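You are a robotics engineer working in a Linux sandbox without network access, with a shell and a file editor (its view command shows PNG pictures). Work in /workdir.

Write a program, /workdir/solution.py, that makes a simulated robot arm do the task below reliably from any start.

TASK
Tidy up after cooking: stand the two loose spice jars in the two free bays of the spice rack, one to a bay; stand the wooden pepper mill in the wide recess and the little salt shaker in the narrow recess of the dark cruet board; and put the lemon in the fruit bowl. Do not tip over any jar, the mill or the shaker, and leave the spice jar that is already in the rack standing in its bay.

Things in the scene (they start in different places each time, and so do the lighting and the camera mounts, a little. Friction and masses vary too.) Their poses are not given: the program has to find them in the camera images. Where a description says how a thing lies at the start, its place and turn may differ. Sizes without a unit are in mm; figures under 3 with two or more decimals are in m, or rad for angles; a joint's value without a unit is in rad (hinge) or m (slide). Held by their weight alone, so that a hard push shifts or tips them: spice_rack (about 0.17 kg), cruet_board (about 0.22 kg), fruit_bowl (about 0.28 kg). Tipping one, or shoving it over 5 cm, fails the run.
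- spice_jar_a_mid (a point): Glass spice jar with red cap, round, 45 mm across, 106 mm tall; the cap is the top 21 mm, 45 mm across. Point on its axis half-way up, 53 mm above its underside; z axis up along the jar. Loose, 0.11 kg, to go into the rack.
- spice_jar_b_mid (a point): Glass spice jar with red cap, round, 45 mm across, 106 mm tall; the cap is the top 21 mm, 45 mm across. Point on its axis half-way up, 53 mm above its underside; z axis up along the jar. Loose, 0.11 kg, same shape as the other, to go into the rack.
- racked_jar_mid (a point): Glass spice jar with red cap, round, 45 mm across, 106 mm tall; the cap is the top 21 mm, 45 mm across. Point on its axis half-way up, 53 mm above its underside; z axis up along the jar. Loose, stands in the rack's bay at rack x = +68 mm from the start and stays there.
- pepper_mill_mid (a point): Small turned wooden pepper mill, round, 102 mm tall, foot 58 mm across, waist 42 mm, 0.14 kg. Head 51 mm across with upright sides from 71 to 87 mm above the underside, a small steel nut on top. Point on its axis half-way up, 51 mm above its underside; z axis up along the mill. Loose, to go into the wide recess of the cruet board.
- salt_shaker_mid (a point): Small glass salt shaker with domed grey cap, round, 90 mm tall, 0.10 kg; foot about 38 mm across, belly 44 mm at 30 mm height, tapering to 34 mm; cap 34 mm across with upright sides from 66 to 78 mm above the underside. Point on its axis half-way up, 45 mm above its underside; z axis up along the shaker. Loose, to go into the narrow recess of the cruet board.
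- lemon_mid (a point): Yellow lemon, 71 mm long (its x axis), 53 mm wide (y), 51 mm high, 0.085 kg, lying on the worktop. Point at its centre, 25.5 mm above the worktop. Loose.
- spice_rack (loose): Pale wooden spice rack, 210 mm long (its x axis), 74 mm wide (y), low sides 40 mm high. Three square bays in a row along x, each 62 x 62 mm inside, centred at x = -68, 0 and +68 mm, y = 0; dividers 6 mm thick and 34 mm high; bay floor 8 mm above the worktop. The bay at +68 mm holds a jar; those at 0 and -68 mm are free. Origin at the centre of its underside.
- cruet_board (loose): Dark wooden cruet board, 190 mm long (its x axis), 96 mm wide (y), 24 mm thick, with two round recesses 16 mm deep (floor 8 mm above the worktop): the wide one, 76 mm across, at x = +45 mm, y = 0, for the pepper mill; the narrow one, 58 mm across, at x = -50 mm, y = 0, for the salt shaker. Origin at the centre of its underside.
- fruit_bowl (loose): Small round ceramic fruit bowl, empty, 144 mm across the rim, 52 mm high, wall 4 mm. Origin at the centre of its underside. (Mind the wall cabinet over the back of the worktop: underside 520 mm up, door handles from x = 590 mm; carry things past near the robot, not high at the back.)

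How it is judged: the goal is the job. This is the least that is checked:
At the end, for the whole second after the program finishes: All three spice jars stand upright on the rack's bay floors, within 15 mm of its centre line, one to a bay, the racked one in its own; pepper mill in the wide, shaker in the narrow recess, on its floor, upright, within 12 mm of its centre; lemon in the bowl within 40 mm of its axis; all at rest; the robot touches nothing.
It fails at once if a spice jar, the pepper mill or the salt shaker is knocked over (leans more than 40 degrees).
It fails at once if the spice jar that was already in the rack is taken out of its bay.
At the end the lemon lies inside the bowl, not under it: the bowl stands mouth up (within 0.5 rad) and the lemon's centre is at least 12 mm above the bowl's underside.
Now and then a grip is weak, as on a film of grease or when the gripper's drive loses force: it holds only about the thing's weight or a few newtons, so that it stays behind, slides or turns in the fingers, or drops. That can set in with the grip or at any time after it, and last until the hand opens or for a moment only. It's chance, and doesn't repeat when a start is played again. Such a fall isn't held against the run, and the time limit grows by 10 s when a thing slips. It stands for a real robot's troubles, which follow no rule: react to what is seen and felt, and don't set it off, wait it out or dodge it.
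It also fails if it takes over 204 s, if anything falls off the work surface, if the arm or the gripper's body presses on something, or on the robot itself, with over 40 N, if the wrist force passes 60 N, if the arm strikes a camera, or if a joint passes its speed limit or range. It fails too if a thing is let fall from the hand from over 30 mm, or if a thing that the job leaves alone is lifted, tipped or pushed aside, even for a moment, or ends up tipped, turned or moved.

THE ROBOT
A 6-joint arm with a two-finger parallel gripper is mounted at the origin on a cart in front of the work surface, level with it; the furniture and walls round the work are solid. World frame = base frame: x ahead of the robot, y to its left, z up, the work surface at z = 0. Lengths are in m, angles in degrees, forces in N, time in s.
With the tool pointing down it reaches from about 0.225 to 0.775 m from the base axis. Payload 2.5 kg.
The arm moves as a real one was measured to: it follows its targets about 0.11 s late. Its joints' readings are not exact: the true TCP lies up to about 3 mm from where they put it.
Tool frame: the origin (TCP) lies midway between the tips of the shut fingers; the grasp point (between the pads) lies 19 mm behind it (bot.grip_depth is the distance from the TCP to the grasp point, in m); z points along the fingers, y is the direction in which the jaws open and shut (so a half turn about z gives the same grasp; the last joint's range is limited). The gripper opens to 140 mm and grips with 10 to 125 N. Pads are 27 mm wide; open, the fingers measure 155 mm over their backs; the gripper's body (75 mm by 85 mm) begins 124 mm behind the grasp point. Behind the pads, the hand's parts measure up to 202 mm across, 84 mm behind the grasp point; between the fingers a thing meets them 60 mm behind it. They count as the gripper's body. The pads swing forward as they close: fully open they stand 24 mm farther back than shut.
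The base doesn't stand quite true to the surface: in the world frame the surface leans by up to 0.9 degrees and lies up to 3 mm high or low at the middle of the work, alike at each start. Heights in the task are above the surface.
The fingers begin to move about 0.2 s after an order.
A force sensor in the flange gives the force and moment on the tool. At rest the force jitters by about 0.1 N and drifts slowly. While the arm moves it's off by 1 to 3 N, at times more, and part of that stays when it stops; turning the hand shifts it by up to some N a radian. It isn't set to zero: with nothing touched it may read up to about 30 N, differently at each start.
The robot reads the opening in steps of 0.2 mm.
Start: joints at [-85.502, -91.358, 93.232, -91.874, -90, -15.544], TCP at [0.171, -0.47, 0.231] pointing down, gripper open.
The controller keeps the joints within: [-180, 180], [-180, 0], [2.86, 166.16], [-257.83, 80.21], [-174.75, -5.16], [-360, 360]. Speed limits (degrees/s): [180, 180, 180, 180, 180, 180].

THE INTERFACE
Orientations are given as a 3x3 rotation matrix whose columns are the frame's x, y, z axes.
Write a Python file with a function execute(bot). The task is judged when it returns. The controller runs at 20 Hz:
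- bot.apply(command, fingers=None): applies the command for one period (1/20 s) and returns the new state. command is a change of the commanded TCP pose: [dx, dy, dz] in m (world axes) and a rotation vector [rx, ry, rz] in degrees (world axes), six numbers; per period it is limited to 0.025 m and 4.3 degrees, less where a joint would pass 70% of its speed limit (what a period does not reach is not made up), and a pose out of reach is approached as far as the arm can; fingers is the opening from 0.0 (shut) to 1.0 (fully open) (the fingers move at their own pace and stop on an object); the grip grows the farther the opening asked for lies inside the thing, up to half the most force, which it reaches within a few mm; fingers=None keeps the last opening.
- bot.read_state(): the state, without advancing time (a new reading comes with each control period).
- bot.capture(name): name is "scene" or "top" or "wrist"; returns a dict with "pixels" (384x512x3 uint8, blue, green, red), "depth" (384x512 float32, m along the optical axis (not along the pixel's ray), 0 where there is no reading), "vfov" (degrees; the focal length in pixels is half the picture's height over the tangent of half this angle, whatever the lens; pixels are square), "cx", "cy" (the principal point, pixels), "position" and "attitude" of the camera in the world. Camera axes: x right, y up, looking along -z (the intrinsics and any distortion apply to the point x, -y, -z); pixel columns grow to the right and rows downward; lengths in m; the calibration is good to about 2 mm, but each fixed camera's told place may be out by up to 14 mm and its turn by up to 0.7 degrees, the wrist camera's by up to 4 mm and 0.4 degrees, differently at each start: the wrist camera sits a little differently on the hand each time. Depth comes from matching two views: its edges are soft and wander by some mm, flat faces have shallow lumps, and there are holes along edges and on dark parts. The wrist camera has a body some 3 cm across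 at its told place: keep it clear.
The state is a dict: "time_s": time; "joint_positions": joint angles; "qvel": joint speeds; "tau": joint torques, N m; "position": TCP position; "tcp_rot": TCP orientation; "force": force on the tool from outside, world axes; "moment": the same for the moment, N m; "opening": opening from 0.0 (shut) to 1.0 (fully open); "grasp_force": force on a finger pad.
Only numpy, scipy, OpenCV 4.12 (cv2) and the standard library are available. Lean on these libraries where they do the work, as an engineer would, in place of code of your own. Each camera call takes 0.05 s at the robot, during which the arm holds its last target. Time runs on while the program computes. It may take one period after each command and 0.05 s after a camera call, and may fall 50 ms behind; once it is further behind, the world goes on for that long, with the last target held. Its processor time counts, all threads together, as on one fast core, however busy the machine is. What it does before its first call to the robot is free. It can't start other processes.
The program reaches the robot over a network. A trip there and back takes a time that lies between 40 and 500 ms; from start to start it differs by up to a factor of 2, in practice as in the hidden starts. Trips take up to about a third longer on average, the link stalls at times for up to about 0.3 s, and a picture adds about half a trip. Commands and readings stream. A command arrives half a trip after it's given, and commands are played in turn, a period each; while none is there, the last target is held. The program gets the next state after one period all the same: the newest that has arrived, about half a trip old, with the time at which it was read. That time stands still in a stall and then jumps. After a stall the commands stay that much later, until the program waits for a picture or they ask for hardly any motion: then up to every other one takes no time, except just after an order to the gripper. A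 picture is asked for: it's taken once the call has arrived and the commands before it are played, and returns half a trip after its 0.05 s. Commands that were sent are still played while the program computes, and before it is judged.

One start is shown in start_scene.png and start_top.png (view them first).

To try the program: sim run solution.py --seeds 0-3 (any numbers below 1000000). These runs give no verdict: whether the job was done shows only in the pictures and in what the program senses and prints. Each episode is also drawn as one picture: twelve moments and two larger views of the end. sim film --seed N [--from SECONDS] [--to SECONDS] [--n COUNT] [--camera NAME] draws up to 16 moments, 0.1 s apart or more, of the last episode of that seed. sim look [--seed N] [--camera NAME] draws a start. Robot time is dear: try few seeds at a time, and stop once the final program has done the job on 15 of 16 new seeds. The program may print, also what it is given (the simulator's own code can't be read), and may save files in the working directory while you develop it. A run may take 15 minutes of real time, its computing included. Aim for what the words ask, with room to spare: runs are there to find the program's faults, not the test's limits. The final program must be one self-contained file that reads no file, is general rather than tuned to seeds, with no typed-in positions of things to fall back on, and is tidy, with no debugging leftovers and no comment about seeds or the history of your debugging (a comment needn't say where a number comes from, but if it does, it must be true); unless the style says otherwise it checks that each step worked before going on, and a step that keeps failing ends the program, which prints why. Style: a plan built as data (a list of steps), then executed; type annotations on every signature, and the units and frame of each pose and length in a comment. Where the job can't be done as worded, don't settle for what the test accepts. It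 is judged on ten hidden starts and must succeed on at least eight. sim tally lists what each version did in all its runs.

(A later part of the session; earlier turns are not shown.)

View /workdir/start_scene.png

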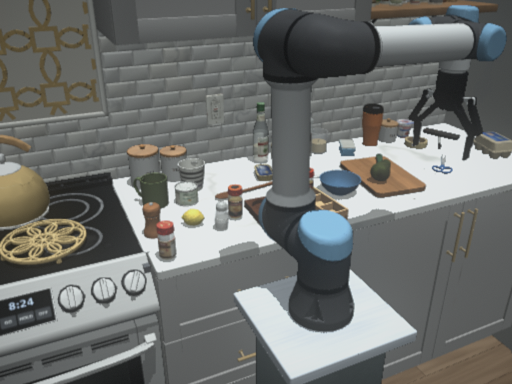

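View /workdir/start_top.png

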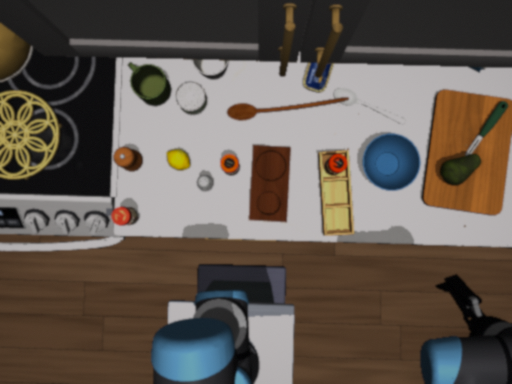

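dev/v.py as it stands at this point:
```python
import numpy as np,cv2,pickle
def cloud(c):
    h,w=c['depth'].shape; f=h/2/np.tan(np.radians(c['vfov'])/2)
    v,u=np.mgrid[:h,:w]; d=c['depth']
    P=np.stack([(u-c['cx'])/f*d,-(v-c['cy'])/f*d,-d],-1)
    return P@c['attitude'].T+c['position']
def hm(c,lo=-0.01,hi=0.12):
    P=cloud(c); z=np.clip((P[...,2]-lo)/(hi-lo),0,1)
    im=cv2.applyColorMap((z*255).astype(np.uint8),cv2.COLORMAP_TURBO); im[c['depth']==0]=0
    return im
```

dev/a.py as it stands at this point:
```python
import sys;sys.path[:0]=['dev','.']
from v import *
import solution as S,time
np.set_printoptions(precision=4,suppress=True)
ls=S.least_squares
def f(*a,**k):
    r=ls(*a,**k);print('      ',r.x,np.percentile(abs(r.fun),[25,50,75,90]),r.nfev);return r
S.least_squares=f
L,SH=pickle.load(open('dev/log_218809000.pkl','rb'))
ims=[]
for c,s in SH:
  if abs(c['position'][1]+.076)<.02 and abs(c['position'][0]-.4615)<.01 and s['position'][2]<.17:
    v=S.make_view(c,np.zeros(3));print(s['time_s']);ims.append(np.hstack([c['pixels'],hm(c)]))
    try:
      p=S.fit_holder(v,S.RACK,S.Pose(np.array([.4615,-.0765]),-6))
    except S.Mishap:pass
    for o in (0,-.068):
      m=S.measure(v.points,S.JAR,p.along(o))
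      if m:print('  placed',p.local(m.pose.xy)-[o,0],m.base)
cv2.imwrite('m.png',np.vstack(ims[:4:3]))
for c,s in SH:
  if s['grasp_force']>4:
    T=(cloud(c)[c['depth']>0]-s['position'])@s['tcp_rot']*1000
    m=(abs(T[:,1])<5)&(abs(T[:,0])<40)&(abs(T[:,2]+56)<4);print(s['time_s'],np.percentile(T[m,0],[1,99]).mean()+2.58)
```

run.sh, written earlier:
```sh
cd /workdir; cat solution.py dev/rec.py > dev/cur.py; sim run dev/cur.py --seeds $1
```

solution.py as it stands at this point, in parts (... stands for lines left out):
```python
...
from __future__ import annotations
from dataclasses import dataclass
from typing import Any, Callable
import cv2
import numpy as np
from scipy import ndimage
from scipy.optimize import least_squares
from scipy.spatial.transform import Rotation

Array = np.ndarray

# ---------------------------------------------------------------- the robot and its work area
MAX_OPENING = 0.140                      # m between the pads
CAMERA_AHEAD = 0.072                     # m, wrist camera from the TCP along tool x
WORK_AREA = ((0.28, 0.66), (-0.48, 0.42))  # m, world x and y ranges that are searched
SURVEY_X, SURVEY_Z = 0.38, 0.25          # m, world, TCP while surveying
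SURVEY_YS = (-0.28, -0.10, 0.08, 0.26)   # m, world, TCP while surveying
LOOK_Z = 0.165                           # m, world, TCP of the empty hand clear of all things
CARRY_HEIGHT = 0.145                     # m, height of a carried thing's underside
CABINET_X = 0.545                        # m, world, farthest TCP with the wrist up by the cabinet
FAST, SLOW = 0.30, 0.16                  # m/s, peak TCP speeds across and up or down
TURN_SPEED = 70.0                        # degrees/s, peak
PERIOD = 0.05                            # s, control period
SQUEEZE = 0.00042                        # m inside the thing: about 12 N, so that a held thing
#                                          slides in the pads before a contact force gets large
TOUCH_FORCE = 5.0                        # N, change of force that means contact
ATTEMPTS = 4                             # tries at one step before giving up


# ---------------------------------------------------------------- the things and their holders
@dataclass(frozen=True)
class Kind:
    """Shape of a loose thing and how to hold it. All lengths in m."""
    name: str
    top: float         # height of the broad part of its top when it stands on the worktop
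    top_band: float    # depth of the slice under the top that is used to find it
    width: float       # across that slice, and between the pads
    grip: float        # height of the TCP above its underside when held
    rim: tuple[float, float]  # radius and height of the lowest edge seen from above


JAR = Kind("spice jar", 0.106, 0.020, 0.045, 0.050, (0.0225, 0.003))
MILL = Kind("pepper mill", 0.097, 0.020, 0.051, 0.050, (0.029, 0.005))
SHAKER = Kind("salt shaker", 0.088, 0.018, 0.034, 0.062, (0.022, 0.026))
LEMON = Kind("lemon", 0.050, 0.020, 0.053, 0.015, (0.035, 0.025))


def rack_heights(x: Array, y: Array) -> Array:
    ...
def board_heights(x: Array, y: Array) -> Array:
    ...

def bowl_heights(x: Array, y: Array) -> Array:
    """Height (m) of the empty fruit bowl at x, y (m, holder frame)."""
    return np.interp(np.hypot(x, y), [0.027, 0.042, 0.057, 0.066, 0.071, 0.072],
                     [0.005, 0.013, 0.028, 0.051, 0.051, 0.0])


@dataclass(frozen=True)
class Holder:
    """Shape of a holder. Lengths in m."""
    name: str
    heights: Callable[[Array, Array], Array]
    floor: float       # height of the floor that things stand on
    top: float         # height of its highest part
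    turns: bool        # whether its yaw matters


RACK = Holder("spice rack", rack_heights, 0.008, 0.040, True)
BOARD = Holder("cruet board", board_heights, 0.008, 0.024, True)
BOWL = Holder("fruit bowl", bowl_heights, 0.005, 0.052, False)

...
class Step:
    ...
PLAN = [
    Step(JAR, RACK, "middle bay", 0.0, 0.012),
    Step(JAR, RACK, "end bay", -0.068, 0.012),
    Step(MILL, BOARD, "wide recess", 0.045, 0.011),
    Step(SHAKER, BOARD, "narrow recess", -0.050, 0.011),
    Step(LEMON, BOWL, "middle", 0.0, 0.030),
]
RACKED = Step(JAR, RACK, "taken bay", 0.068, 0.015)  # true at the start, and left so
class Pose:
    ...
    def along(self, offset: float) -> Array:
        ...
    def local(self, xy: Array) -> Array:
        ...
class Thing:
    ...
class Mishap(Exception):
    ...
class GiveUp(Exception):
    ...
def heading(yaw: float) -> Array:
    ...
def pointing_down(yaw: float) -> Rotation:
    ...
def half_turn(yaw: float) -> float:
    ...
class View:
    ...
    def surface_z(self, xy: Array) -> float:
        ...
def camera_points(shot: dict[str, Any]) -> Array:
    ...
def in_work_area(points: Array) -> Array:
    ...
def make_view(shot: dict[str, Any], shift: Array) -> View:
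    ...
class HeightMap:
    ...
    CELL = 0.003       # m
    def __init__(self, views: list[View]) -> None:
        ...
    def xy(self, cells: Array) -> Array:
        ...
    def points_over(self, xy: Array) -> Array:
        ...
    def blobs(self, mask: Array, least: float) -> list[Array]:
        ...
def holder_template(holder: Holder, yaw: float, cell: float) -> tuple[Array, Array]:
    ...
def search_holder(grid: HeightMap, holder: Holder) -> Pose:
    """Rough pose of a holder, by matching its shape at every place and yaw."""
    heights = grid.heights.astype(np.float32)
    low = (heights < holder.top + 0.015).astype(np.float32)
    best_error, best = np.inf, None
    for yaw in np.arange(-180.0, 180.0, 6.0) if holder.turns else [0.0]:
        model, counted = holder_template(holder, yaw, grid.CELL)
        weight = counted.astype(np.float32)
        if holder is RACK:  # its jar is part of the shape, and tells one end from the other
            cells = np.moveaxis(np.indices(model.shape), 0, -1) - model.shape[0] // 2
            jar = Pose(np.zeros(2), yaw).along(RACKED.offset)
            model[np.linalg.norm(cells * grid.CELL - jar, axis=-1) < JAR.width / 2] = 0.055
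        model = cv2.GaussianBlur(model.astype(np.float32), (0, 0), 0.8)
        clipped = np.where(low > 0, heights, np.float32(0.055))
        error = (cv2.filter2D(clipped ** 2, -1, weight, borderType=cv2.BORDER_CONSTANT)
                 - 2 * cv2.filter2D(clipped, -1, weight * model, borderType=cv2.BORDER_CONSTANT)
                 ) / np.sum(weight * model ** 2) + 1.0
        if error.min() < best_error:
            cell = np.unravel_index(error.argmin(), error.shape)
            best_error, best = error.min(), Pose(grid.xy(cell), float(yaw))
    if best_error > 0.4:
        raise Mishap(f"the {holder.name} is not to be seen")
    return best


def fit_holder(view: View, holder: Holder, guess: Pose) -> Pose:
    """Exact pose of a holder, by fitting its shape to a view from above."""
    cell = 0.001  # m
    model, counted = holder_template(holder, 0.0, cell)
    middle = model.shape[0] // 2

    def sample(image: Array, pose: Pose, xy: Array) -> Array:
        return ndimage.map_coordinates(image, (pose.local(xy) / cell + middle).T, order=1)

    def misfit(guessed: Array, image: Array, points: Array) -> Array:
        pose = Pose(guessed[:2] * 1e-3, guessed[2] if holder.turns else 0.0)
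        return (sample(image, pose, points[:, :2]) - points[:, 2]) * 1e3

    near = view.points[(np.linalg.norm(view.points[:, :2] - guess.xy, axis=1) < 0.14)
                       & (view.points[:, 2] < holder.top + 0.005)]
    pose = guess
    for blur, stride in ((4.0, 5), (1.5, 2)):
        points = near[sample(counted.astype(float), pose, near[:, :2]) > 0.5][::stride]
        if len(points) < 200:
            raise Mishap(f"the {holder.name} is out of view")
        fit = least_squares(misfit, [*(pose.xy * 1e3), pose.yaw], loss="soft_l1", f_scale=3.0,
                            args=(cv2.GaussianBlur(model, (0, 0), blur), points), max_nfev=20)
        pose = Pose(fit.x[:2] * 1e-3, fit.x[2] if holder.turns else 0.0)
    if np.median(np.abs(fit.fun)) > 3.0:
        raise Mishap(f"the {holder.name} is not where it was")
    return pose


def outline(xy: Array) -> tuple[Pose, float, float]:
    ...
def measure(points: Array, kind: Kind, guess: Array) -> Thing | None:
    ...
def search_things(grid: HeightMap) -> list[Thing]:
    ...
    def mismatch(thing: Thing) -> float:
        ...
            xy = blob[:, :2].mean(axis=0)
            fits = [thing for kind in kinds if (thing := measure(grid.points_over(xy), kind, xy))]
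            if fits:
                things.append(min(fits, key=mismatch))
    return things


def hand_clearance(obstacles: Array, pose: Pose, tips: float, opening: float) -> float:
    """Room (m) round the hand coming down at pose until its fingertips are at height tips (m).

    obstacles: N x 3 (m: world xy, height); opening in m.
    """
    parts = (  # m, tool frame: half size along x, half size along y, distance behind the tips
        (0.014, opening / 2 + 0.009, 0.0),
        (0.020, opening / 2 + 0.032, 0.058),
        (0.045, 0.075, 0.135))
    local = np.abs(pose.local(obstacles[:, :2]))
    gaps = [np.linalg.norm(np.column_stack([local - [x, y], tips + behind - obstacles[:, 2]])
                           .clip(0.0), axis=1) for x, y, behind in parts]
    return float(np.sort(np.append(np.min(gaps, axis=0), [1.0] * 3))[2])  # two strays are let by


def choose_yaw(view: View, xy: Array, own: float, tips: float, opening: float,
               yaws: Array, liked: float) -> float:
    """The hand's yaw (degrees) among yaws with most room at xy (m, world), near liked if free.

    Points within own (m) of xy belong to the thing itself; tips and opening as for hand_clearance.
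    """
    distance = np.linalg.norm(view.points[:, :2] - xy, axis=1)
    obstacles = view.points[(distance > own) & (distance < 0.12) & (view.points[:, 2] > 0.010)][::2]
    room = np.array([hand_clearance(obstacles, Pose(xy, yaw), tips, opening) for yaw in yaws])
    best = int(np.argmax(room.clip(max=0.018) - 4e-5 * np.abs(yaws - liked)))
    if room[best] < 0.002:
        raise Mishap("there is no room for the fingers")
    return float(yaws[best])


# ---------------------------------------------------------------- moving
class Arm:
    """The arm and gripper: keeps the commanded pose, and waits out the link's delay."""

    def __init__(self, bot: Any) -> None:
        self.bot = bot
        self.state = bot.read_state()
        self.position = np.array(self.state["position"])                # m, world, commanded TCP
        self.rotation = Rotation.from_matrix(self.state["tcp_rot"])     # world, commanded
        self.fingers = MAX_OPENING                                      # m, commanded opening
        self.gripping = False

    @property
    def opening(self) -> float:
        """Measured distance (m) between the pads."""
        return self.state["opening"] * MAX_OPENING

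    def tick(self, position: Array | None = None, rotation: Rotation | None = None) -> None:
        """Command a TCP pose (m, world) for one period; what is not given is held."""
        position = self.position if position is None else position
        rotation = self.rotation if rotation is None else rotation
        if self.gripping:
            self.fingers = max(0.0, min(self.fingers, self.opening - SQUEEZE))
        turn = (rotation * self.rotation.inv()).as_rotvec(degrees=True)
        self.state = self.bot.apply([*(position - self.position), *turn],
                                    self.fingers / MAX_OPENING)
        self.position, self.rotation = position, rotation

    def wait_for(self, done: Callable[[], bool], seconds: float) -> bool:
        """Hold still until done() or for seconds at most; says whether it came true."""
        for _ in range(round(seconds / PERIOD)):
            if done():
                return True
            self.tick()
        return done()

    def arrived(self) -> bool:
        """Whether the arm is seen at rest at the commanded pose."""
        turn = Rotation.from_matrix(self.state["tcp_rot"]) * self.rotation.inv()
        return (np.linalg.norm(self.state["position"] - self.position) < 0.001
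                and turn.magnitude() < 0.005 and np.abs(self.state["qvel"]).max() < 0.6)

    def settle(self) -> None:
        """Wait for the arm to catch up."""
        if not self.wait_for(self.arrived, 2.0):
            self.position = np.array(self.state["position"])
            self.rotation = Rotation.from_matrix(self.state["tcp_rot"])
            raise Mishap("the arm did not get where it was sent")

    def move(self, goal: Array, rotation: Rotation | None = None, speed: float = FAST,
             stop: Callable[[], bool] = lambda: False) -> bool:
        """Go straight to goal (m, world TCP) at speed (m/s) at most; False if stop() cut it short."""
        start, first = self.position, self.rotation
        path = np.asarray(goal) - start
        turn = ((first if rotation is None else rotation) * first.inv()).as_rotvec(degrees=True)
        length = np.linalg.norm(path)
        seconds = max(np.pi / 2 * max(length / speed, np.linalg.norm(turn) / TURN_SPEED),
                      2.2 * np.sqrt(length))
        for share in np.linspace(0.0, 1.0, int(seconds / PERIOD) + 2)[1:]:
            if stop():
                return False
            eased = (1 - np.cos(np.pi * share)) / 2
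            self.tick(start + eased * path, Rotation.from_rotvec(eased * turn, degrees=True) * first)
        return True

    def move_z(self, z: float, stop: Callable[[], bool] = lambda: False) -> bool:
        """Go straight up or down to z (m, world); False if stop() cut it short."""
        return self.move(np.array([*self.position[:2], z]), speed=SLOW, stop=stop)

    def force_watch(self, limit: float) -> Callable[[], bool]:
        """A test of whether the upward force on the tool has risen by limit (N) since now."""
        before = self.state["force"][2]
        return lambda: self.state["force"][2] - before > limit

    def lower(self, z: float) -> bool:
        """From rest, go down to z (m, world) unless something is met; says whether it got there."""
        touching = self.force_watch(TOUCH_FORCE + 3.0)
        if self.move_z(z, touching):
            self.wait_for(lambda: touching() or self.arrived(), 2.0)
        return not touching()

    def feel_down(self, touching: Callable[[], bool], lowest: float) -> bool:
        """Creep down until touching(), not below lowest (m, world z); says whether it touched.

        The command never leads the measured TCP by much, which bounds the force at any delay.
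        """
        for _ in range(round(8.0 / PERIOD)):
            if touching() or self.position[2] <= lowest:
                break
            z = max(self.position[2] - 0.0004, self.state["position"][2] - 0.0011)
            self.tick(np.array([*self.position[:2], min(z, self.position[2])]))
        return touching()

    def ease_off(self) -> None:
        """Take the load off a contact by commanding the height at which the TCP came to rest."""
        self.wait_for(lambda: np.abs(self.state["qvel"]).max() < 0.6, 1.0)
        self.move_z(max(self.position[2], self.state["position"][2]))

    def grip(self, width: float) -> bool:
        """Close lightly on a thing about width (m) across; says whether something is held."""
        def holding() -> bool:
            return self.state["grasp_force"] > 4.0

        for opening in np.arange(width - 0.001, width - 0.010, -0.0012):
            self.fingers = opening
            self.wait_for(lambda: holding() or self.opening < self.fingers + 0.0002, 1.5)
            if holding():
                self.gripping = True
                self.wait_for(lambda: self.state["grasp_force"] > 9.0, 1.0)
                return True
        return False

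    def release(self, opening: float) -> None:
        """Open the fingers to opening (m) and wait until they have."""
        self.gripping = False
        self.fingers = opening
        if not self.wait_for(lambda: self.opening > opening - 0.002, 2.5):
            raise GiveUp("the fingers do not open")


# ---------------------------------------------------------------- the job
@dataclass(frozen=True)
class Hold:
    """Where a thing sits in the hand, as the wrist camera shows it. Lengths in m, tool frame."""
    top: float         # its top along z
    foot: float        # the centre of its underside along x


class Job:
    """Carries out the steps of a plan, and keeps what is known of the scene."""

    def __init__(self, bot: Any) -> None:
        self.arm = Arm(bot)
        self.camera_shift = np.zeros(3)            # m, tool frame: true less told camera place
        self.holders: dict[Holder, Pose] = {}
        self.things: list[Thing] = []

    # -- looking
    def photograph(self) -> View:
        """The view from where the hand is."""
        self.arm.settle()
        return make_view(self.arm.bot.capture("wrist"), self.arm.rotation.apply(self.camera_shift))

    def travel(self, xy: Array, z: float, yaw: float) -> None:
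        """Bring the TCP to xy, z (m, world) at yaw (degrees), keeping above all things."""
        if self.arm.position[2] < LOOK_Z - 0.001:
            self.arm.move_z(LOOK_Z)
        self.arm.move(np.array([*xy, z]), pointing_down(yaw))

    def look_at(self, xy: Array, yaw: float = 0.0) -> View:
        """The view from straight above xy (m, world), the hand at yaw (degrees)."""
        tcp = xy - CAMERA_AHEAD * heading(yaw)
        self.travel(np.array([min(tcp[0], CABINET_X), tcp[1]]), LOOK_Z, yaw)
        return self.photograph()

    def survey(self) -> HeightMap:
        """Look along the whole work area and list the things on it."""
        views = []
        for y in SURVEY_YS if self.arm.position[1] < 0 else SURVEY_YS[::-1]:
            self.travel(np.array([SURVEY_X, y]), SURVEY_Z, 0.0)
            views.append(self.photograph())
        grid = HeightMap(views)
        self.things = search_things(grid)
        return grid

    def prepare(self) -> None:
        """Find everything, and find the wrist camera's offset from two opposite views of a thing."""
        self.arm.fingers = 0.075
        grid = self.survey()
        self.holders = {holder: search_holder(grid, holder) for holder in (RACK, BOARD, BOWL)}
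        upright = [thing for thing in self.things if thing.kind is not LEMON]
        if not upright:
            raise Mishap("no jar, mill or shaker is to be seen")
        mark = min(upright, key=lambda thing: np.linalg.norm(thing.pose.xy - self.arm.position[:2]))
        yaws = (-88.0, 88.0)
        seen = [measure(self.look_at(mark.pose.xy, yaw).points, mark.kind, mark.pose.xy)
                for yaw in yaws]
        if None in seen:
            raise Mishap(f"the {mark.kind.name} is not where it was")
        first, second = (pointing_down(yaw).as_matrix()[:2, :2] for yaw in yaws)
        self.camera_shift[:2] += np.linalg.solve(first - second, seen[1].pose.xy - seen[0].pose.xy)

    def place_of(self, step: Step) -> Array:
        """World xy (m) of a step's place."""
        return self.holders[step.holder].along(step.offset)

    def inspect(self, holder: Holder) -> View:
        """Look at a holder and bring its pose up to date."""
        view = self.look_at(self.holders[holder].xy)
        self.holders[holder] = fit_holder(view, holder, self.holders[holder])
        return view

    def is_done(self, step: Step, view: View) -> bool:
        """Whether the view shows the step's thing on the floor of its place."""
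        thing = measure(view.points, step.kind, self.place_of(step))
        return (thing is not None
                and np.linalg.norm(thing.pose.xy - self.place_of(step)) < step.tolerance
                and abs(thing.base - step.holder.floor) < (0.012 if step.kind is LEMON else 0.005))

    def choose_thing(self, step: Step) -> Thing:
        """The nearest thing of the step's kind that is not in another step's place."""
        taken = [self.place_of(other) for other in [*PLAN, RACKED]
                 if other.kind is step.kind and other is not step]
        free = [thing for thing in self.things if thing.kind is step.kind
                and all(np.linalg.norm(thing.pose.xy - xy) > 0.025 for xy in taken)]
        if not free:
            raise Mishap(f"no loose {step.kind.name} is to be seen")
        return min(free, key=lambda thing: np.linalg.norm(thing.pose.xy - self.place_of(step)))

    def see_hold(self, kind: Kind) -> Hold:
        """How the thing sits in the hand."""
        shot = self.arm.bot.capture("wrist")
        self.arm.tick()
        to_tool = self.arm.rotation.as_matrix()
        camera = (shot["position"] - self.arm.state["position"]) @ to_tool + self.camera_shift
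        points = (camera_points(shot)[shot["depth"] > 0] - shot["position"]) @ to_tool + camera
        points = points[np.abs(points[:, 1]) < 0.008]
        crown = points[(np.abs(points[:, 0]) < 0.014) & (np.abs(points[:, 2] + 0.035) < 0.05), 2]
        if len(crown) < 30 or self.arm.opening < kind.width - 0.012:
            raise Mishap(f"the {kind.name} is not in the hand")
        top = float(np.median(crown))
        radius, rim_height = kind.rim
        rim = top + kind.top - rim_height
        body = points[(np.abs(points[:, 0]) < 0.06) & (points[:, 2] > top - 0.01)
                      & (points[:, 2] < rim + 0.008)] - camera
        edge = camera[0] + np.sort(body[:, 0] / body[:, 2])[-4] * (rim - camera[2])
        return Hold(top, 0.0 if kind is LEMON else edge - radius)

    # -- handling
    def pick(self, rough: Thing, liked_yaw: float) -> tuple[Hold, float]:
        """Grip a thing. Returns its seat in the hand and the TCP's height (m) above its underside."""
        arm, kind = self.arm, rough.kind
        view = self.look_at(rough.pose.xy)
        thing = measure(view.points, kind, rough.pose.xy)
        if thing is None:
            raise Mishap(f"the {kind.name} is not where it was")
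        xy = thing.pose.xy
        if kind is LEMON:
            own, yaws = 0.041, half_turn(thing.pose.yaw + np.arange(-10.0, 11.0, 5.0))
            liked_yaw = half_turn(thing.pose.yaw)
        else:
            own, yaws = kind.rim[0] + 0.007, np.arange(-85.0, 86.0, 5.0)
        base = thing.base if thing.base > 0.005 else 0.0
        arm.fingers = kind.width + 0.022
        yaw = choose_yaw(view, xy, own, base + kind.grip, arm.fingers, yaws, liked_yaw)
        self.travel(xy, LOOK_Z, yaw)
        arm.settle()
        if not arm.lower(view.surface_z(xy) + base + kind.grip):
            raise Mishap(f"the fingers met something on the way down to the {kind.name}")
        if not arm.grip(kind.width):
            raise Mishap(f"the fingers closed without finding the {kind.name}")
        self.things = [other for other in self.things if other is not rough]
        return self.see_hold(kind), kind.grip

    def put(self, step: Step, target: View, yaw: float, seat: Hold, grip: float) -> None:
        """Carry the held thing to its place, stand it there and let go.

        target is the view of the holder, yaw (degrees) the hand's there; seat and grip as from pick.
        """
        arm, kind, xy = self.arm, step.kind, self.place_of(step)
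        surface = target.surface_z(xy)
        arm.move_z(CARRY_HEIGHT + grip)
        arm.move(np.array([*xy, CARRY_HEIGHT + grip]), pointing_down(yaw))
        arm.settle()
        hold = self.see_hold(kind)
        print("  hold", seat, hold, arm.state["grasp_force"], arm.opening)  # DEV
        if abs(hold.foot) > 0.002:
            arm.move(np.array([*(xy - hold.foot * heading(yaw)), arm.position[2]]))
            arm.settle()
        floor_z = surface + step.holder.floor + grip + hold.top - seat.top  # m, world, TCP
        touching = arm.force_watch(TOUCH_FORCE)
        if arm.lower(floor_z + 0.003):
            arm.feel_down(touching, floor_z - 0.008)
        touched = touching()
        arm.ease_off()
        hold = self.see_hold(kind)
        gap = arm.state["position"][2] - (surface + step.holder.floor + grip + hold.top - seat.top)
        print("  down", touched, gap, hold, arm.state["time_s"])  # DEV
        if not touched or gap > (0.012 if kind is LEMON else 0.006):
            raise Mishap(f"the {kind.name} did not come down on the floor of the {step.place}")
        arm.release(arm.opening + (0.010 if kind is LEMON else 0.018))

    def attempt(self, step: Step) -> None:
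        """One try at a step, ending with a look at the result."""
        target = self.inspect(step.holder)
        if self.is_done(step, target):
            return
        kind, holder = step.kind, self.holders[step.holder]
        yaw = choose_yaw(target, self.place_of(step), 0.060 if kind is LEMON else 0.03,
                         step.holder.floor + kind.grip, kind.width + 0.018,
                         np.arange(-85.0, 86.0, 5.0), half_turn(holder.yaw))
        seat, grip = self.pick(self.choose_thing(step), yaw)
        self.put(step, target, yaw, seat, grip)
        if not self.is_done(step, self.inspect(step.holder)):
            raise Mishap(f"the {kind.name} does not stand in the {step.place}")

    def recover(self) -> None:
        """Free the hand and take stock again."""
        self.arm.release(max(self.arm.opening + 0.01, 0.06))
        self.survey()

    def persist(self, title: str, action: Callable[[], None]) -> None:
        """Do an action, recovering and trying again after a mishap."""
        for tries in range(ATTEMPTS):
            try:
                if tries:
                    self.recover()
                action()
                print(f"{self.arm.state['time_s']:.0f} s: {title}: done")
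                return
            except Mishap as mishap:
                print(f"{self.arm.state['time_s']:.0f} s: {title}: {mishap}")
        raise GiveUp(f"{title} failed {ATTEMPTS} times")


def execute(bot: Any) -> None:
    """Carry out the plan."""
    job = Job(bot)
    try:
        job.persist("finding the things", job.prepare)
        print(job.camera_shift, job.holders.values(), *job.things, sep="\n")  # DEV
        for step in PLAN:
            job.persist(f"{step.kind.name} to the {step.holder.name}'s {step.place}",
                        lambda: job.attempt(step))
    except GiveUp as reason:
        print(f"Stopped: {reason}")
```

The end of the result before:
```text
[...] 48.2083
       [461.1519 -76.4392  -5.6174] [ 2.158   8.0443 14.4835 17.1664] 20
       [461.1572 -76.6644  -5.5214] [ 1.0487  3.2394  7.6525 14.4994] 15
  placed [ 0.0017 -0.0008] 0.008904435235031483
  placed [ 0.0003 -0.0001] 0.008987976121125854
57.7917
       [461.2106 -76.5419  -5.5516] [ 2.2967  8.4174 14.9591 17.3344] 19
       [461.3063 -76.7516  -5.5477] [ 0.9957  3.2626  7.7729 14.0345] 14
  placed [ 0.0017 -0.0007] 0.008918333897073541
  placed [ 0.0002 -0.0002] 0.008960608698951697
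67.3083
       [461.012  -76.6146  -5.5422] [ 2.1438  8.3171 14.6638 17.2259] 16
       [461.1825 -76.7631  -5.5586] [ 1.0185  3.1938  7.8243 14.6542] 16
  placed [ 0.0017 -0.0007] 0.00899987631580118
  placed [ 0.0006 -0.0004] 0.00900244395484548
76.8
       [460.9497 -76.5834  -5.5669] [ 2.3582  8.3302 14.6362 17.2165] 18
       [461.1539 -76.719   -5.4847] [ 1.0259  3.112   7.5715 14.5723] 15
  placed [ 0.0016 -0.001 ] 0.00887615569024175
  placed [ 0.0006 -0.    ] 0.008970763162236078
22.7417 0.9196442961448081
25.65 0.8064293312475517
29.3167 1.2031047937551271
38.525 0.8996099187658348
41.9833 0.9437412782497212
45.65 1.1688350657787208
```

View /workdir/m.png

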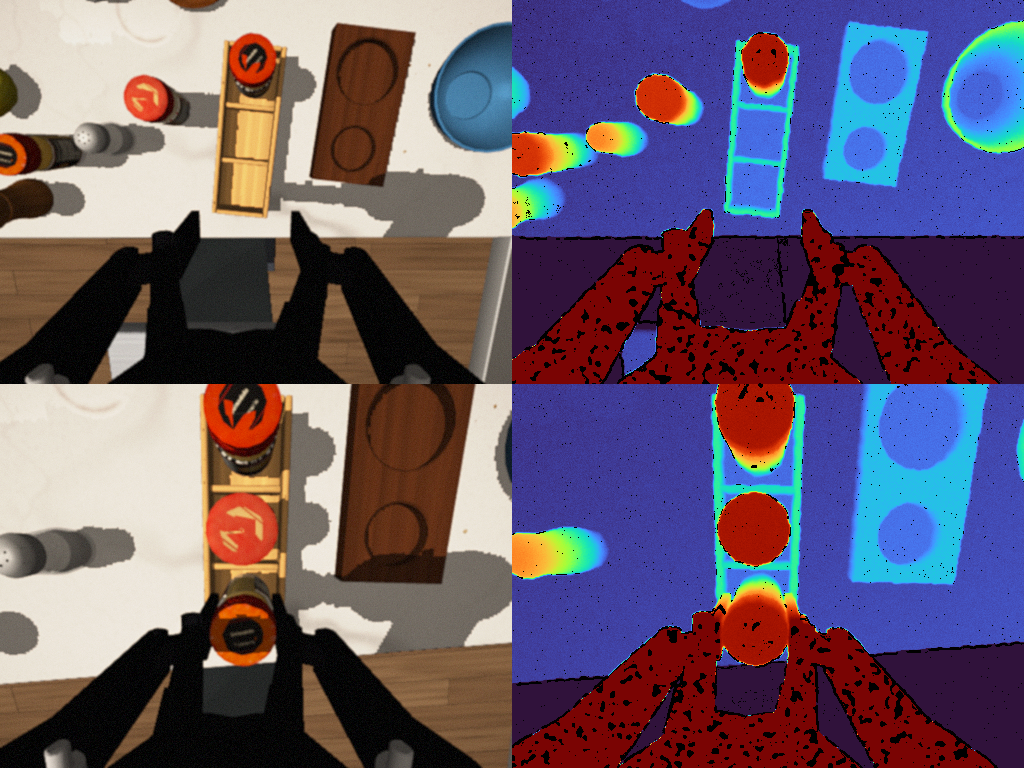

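```bash
cd /workdir; python3 - <<'E'
s=open('solution.py').read()
def rep(a,b):
    global s
    assert s.count(a)==1,a
    s=s.replace(a,b)
rep("if np.median(np.abs(fit.fun)) > 3.0:","if np.linalg.norm(fit.fun * 1e-3) > 0.55 * np.linalg.norm(points[:, 2]):")
rep("CABINET_X = 0.545                        # m, world, farthest TCP with the wrist up by the cabinet",
"""WRIST_ABOVE = 0.34                       # m, the wrist's centre behind the TCP
WRIST_MAX_X = 0.53                       # m, world: keeps the raised wrist off the cabinet handles""")
rep("min(tcp[0], CABINET_X)","min(tcp[0], WRIST_MAX_X)")
rep('''class Arm:
''','''def lean_back(position: Array) -> Rotation:
    """Lean (world) that keeps the wrist in front of the wall cabinet, for a TCP at position (m).

    There is none near the robot, nor low down, where the wrist passes under the cabinet.
    """
    excess = max(position[0] - WRIST_MAX_X, 0.0) * np.clip((position[2] - 0.105) / 0.04, 0.0, 1.0)
    return Rotation.from_rotvec([0.0, -np.arcsin(excess / WRIST_ABOVE), 0.0])


class Arm:
''')
rep('''# world, commanded
''','''# world, commanded, less lean
''')
rep('''    def tick(self''','''    @property
    def attitude(self) -> Rotation:
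        """Commanded orientation (world) of the tool, with its lean."""
        return lean_back(self.position) * self.rotation

    def holding(self) -> bool:
        """Whether the pads press on something."""
        return self.state["grasp_force"] > 4.0

    def lost_hold(self) -> bool:
        """Whether the fingers have closed on nothing where they had a thing."""
        return (self.gripping and self.state["grasp_force"] < 0.5
                and self.opening < self.gripped_width - 0.0003)

    def tick(self''')
rep('''        self.gripping = False

''','''        self.gripping = False
        self.gripped_width = 0.0                                        # m, of the thing held

''')
rep('''            self.fingers = max(0.0, min(self.fingers, self.opening - SQUEEZE))
        turn = (rotation * self.rotation.inv()).as_rotvec(degrees=True)''','''            self.fingers = max(min(self.fingers, self.opening - SQUEEZE), self.gripped_width - 0.004)
        turn = (lean_back(position) * rotation * self.attitude.inv()).as_rotvec(degrees=True)''')
rep('''tcp_rot"]) * self.rotation.inv()''','''tcp_rot"]) * self.attitude.inv()''')
rep('''            self.rotation = Rotation.from_matrix(self.state["tcp_rot"])
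            raise''','''            self.rotation = (lean_back(self.position).inv()
                             * Rotation.from_matrix(self.state["tcp_rot"]))
            raise''')
rep('''        def holding() -> bool:
            return self.state["grasp_force"] > 4.0

''','')
rep("lambda: holding() or","lambda: self.holding() or")
rep('''            if holding():
                self.gripping = True''','''            if self.holding():
                self.gripping, self.gripped_width = True, self.opening''')
rep("self.arm.rotation.apply(self.camera_shift)","self.arm.attitude.apply(self.camera_shift)")
rep("self.arm.rotation.as_matrix()","self.arm.attitude.as_matrix()")
rep("if len(crown) < 30 or self.arm.opening < kind.width - 0.012:","if len(crown) < 30 or self.arm.lost_hold():")
a=s.index("    # -- handling");b=s.index("    def recover(")
s=s[:a]+'''    # -- handling
    def pick(self, rough: Thing, liked_yaw: float) -> tuple[Spot, Hold]:
        """Grip a thing, near liked_yaw (degrees) if free to. Returns where it stood and its seat."""
        arm, kind = self.arm, rough.kind
        view = self.look_at(rough.pose.xy)
        thing = measure(view.points, kind, rough.pose.xy)
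        if thing is None:
            raise Mishap(f"the {kind.name} is not where it was")
        xy = thing.pose.xy
        if kind is LEMON:
            own, yaws = 0.041, half_turn(thing.pose.yaw + np.arange(-10.0, 11.0, 5.0))
            liked_yaw = half_turn(thing.pose.yaw)
        else:
            own, yaws = kind.rim[0] + 0.007, HAND_YAWS
        base = thing.base if thing.base > 0.004 else 0.0
        arm.fingers = kind.width + 0.022
        yaw = choose_yaw(view, xy, own, base + kind.grip, arm.fingers, yaws, liked_yaw)
        spot = Spot(Pose(xy, yaw), view.surface_z(xy) + base)
        self.travel(xy, LOOK_Z, yaw)
        arm.settle()
        if not arm.lower(spot.z + kind.grip):
            raise Mishap(f"the fingers met something on the way down to the {kind.name}")
        if not arm.grip(kind.width):
            raise Mishap(f"the fingers closed without finding the {kind.name}")
        self.things = [other for other in self.things if other is not rough]
        return spot, self.see_hold(kind)

    def carry(self, kind: Kind, spot: Spot) -> None:
        """Take the held thing up, across, and down to just short of spot.

        The fingertips stop above where its top would be, should it have fallen there.
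        """
        arm = self.arm
        z = CARRY_HEIGHT + kind.grip
        if (arm.move_z(z, arm.lost_hold)
                and arm.move(np.array([*spot.pose.xy, z]), pointing_down(spot.pose.yaw),
                             stop=arm.lost_hold)):
            arm.move_z(spot.z + kind.top + 0.005, arm.lost_hold)
        arm.wait_for(lambda: arm.arrived() or arm.lost_hold(), 1.5)
        if arm.lost_hold():
            raise Mishap(f"the {kind.name} slipped out of the hand")

    def stand(self, kind: Kind, spot: Spot, seat: Hold) -> bool:
        """Lower the held thing until it touches; says whether it then rests on the spot's floor."""
        def resting_z(now: Hold) -> float:
            """World z (m) of the TCP with the thing on the floor, allowing for how far it slid."""
            return spot.z + kind.grip + now.top - seat.top

        arm = self.arm
        hold = self.see_hold(kind)
        print("  hold %.1f %.1f foot %.1f F %.1f w %.1f" % (seat.top*1e3, hold.top*1e3, hold.foot*1e3, arm.state["grasp_force"], arm.opening*1e3))  # DEV
        touching = arm.force_watch(TOUCH_FORCE)
        if abs(hold.foot) > 0.003:
            arm.move(np.array([*spot.pose.along(-hold.foot), arm.position[2]]))
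        if arm.lower(resting_z(hold) + 0.002):
            arm.feel_down(touching, resting_z(hold) - 0.004)
        touched = touching()  # DEV
        arm.ease_off()
        gap = arm.state["position"][2] - resting_z(hold := self.see_hold(kind))
        print("  down", touched, "gap %.1f top %.1f" % (gap*1e3, hold.top*1e3), arm.state["time_s"])  # DEV
        return gap < (0.012 if kind is LEMON else 0.005)

    def attempt(self, step: Step) -> None:
        """One try at a step, ending with a look at the result."""
        view = self.inspect(step.holder)
        if self.is_done(step, view):
            return
        kind, xy = step.kind, self.place_of(step)
        spread = 0.010 if kind is LEMON else 0.018  # m, how far the fingers open to let go
        yaw = choose_yaw(view, xy, 0.060 if kind is LEMON else 0.030, step.holder.floor + kind.grip,
                         kind.width + spread, HAND_YAWS, half_turn(self.holders[step.holder].yaw))
        target = Spot(Pose(xy, yaw), view.surface_z(xy) + step.holder.floor)
        origin, seat = self.pick(self.choose_thing(step), yaw)
        self.carry(kind, target)
        if not self.stand(kind, target, seat):
            self.carry(kind, origin)
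            self.stand(kind, origin, seat)
            raise Mishap(f"the {kind.name} did not go down into the {step.place}, and was put back")
        self.arm.release(self.arm.opening + spread)
        if not self.is_done(step, self.inspect(step.holder)):
            raise Mishap(f"the {kind.name} does not stand in the {step.place}")

'''+s[b:]
rep('''class Job:
''','''@dataclass(frozen=True)
class Spot:
    """Where a thing stands, or is to."""
    pose: Pose         # its centre, and the hand's yaw there
    z: float           # m, world z of the floor under it


class Job:
''')
rep("TOUCH_FORCE = 5.0 ","HAND_YAWS = np.arange(-85.0, 86.0, 5.0)  # degrees, world, to choose from\nTOUCH_FORCE = 5.0 ")
rep('''        print(job.camera_shift, job.holders.values(), *job.things, sep="\\n")  # DEV''','''        print(job.camera_shift.round(4), [(h.name[:5], p.xy.round(3).tolist(), p.yaw) for h, p in job.holders.items()], [(t.kind.name[:4], t.pose.xy.round(3).tolist()) for t in job.things])  # DEV''')
rep('''        return (thing is not None
''','''        if thing: print("  seen", (self.holders[step.holder].local(thing.pose.xy)*1e3 - [step.offset*1e3, 0]).round(1), round(thing.base*1e3, 1))  # DEV
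        return (thing is not None
''')
open('solution.py','w').write(s)
E
sh dev/run.sh 4-8
```

```text
seed 4: stopped at 27.38 s: the arm or the gripper's body pressed on something with over 40 N (gripper body on spice_jar_b_c1) (27.38 s, 0.74 s of it while the program computed)
  peaks (forces smoothed over 0.04 s; joint_speed as a share of its limit): {'wrist_N': 22.43, 'joint_speed': 0.43}
  printed:
    14 s: finding the things: done
    [-0.0009  0.0012  0.    ] [('spice', [0.452, -0.088], -6.0), ('cruet', [0.45, -0.211], -6.0), ('fruit', [0.522, -0.368], 0.0)] [('pepp', [0.381, 0.201]), ('spic', [0.425, 0.11]), ('spic', [0.442, 0.016]), ('spic', [0.522, -0.091]), ('salt', [0.561, 0.061]), ('lemo', [0.474, 0.256])]
      hold -57.0 -57.0 foot 34.6 F 10.8 w 44.2
    /workdir/dev/log_218983998.pkl
seed 5: ran (49.83 s, 1.32 s of it while the program computed)
  peaks (forces smoothed over 0.04 s; joint_speed as a share of its limit): {'wrist_N': 1.23, 'joint_speed': 0.45}
  printed:
    14 s: finding the things: done
    [-0.0033 -0.0004  0.    ] [('spice', [0.56, 0.322], -132.0), ('cruet', [0.458, -0.04], -6.0), ('fruit', [0.471, -0.232], 0.0)] [('spic', [0.422, 0.103]), ('salt', [0.429, 0.242]), ('pepp', [0.49, 0.172]), ('spic', [0.497, 0.087]), ('spic', [0.543, -0.384]), ('lemo', [0.514, 0.268])]
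    17 s: spice jar to the spice rack's middle bay: the spice rack is not where it was
    27 s: spice jar to the spice rack's middle bay: the spice rack is not where it was
    38 s: spice jar to the spice rack's middle bay: the spice rack is not where it was
    48 s: spice jar to the spice rack's middle bay: the spice rack is not where it was
    Stopped: spice jar to the spice rack's middle bay failed 4 times
    /workdir/dev/log_219000143.pkl
seed 6: ran (44.96 s, 1.89 s of it while the program computed)
  peaks (forces smoothed over 0.04 s; joint_speed as a share of its limit): {'wrist_N': 1.23, 'joint_speed': 0.24}
  printed:
    7 s: finding the things: the spice rack is not to be seen
    19 s: finding the things: the spice rack is not to be seen
    31 s: finding the things: the spice rack is not to be seen
    43 s: finding the things: the spice rack is not to be seen
    Stopped: finding the things failed 4 times
    /workdir/dev/log_219001404.pkl
seed 7: ran (40.62 s, 1.88 s of it while the program computed)
  peaks (forces smoothed over 0.04 s; joint_speed as a share of its limit): {'wrist_N': 1.23, 'joint_speed': 0.24}
  printed:
    6 s: finding the things: the spice rack is not to be seen
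    17 s: finding the things: the spice rack is not to be seen
    28 s: finding the things: the spice rack is not to be seen
    39 s: finding the things: the spice rack is not to be seen
    Stopped: finding the things failed 4 times
    /workdir/dev/log_219000623.pkl
seed 8: ran (125.41 s, 1.34 s of it while the program computed)
  peaks (forces smoothed over 0.04 s; joint_speed as a share of its limit): {'wrist_N': 38.22, 'joint_speed': 0.42}
  printed:
    15 s: finding the things: done
    [0.0008 0.0012 0.    ] [('spice', [0.452, -0.076], 6.0), ('cruet', [0.434, -0.391], 0.0), ('fruit', [0.426, -0.223], 0.0)] [('salt', [0.457, 0.118]), ('spic', [0.512, 0.052]), ('pepp', [0.519, 0.181]), ('spic', [0.519, -0.069]), ('spic', [0.564, 0.26]), ('lemo', [0.428, 0.228])]
      hold -56.4 -56.4 foot 34.3 F 11.3 w 44.2
      down True gap 25.7 top -77.9 29.9917
      hold -56.4 -78.1 foot -3.7 F 14.6 w 44.2
      down True gap 0.3 top -78.0 36.4583
    36 s: spice jar to the spice rack's middle bay: the spice jar did not go down into the middle bay, and was put back
      hold -56.5 -56.5 foot 34.4 F 11.0 w 44.2
      down True gap 25.8 top -78.4 59.275
      hold -56.5 -78.6 foot -2.6 F 12.9 w 44.2
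      down True gap 0.1 top -78.4 65.6083
    66 s: spice jar to the spice rack's middle bay: the spice jar did not go down into the middle bay, and was put back
      hold -56.5 -56.5 foot 34.4 F 10.6 w 44.2
      down True gap 25.9 top -78.8 88.4
      hold -56.5 -78.9 foot -3.5 F 10.9 w 44.2
      down True gap 0.0 top -78.8 94.875
    95 s: spice jar to the spice rack's middle bay: the spice jar did not go down into the middle bay, and was put back
      hold -56.5 -56.5 foot 34.3 F 10.5 w 44.2
      down True gap 25.9 top -79.1 117.3333
      hold -56.5 -79.2 foot -3.4 F 9.8 w 44.2
      down True gap -0.0 top -79.1 123.9083
    124 s: spice jar to the spice rack's middle bay: the spice jar did not go down into the middle bay, and was put back
    Stopped: spice jar to the spice rack's middle bay failed 4 times
    /workdir/dev/log_219106401.pkl
seed 4 drawn, picture: /workdir/pics/film_10_4.png
seed 5 drawn, picture: /workdir/pics/film_10_5.png
seed 6 drawn, picture: /workdir/pics/film_10_6.png
seed 7 drawn, picture: /workdir/pics/film_10_7.png
seed 8 drawn, picture: /workdir/pics/film_10_8.png
5 run
```

```bash
cd /workdir; python3 - <<'E'
s=open('solution.py').read()
def rep(a,b):
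    global s
    assert s.count(a)==1,a
    s=s.replace(a,b)
a=s.index("        radius, rim_height = kind.rim");b=s.index("    # -- handling")
s=s[:a]+'''        return Hold(top, 0.0 if kind is LEMON else foot_offset(points, camera, kind, top))

'''+s[b:]
rep('''def hand_clearance(''','''def foot_offset(strip: Array, camera: Array, kind: Kind, top: float) -> float:
    """How far (m, tool x) a held thing's foot is off the hand's axis; 0 if that is not plain.

    strip: points (m, tool frame) near the tool's xz plane; camera: its place (m, tool frame);
    top: the thing's top (m, tool z). The foot's edge is where the sight first passes beyond it.
    """
    radius, rim_height = kind.rim
    rim = top + kind.top - rim_height
    rays = strip - camera
    offsets = camera[0] + rays[:, 0] / rays[:, 2] * (rim - camera[2]) - radius
    beyond = np.sort(offsets[(np.abs(offsets) < 0.014) & (strip[:, 2] > rim + 0.010)])
    return float(beyond[3]) if len(beyond) > 10 and beyond[3] > -0.012 else 0.0


def hand_clearance(''')
rep('0.045, 0.050, (0.0225','0.045, 0.058, (0.0225')
rep("SURVEY_YS = (-0.28, -0.10, 0.08, 0.26)   # m, world, TCP while surveying","SURVEY_YS = (-0.39, -0.23, -0.07, 0.09, 0.25)  # m, world, TCP while surveying")
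rep("(-0.48, 0.42))","(-0.54, 0.42))")
rep("FAST, SLOW = 0.30, 0.16                  # m/s, peak TCP speeds across and up or down",
    "FAST, SLOW, GENTLE = 0.30, 0.16, 0.06    # m/s, peak TCP speeds: across, up or down, into a holder")
rep("""    def move_z(self, z: float, stop: Callable[[], bool] = lambda: False) -> bool:
        \"\"\"Go straight up or down to z (m, world); False if stop() cut it short.\"\"\"""","""    def move_z(self, z: float, stop: Callable[[], bool] = lambda: False,
               speed: float = SLOW) -> bool:
        \"\"\"Go straight up or down to z (m, world) at speed (m/s); False if stop() cut it short.\"\"\"""")
rep("speed=SLOW, stop=stop","speed=speed, stop=stop")
rep("if self.move_z(z, touching):","if self.move_z(z, touching, GENTLE if self.gripping else SLOW):")
rep("    if best_error > 0.4:","    print('  match', holder.name, round(float(best_error), 3))  # DEV\n    if best_error > 0.4:")
open('solution.py','w').write(s)
E
cat > dev/a.py <<'E'
import sys,glob;sys.path[:0]=['dev','.']
from v import *
import solution as S,time
np.set_printoptions(precision=4,suppress=True)
ims=[]
for f in sorted(glob.glob('dev/log_*')):
  L,SH=pickle.load(open(f,'rb'));print(f)
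  G=S.HeightMap([S.make_view(c,np.zeros(3)) for c,s in SH[:4]])
  ims.append(cv2.resize(cv2.applyColorMap((G.heights[::-1,::-1]/.12*255).clip(0,255).astype('u1'),cv2.COLORMAP_TURBO),None,fx=2,fy=2,interpolation=0))
  for h in (S.RACK,S.BOARD,S.BOWL):
    try:S.search_holder(G,h)
    except S.Mishap:pass
  o=[]
  for c,s in SH:
    if s['grasp_force']>4:
      k=min((S.JAR,S.MILL,S.SHAKER),key=lambda k:abs(k.width-s['opening']*.14))
      T=(cloud(c)[c['depth']>0]-s['position'])@s['tcp_rot'];cam=(c['position']-s['position'])@s['tcp_rot']
      T=T[abs(T[:,1])<.008];top=np.median(T[(abs(T[:,0])<.014)&(abs(T[:,2]+.035)<.05),2])
      o.append('%s z%.0f %.1f'%(k.name[:2],s['position'][2]*1e3,1e3*S.foot_offset(T,cam,k,top)))
  print(o)
cv2.imwrite('m.png',np.vstack([np.hstack(ims[i:i+2]) for i in (1,3,5)]))
E
python3 dev/a.py
```

View /workdir/m.png

```text
dev/log_218809000.pkl
  match spice rack 0.186
  match cruet board 0.048
  match fruit bowl 0.239
['sp z48 0.0', 'sp z195 -3.9', 'sp z57 0.0', 'sp z49 0.0', 'sp z195 -3.9', 'sp z57 0.0']
dev/log_218839482.pkl
  match spice rack 0.302
  match cruet board 0.095
  match fruit bowl 0.122
['sp z52 0.0', 'sp z195 0.1', 'sp z60 0.0', 'sp z51 0.0', 'sp z195 -0.9', 'sp z60 0.0', 'pe z51 0.0', 'pe z195 -1.1', 'pe z60 0.0', 'sa z64 -1.4', 'sa z207 -1.4', 'sa z73 -1.1', 'pe z16 0.0', 'pe z160 -5.3', 'pe z22 0.0']
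dev/log_218983998.pkl
  match spice rack 0.245
  match cruet board 0.057
  match fruit bowl 0.237
['sp z46 0.0', 'sp z115 0.2']
dev/log_219000143.pkl
  match spice rack 0.39
  match cruet board 0.037
  match fruit bowl 0.081
[]
dev/log_219000623.pkl
  match spice rack 0.416
  match cruet board 0.035
  match fruit bowl 0.092
[]
dev/log_219001404.pkl
  match spice rack 0.4
  match cruet board 0.063
  match fruit bowl 0.084
[]
dev/log_219106401.pkl
  match spice rack 0.25
  match cruet board 0.105
  match fruit bowl 0.076
['sp z50 0.0', 'sp z120 -2.0', 'sp z64 -2.3', 'sp z111 -4.4', 'sp z29 0.0', 'sp z50 0.0', 'sp z120 -2.0', 'sp z63 -2.2', 'sp z111 -4.3', 'sp z29 0.0', 'sp z50 0.0', 'sp z120 -2.0', 'sp z63 -2.3', 'sp z111 -4.3', 'sp z28 0.0', 'sp z50 0.0', 'sp z120 -2.0', 'sp z63 -2.4', 'sp z111 -4.2', 'sp z28 0.0']
```

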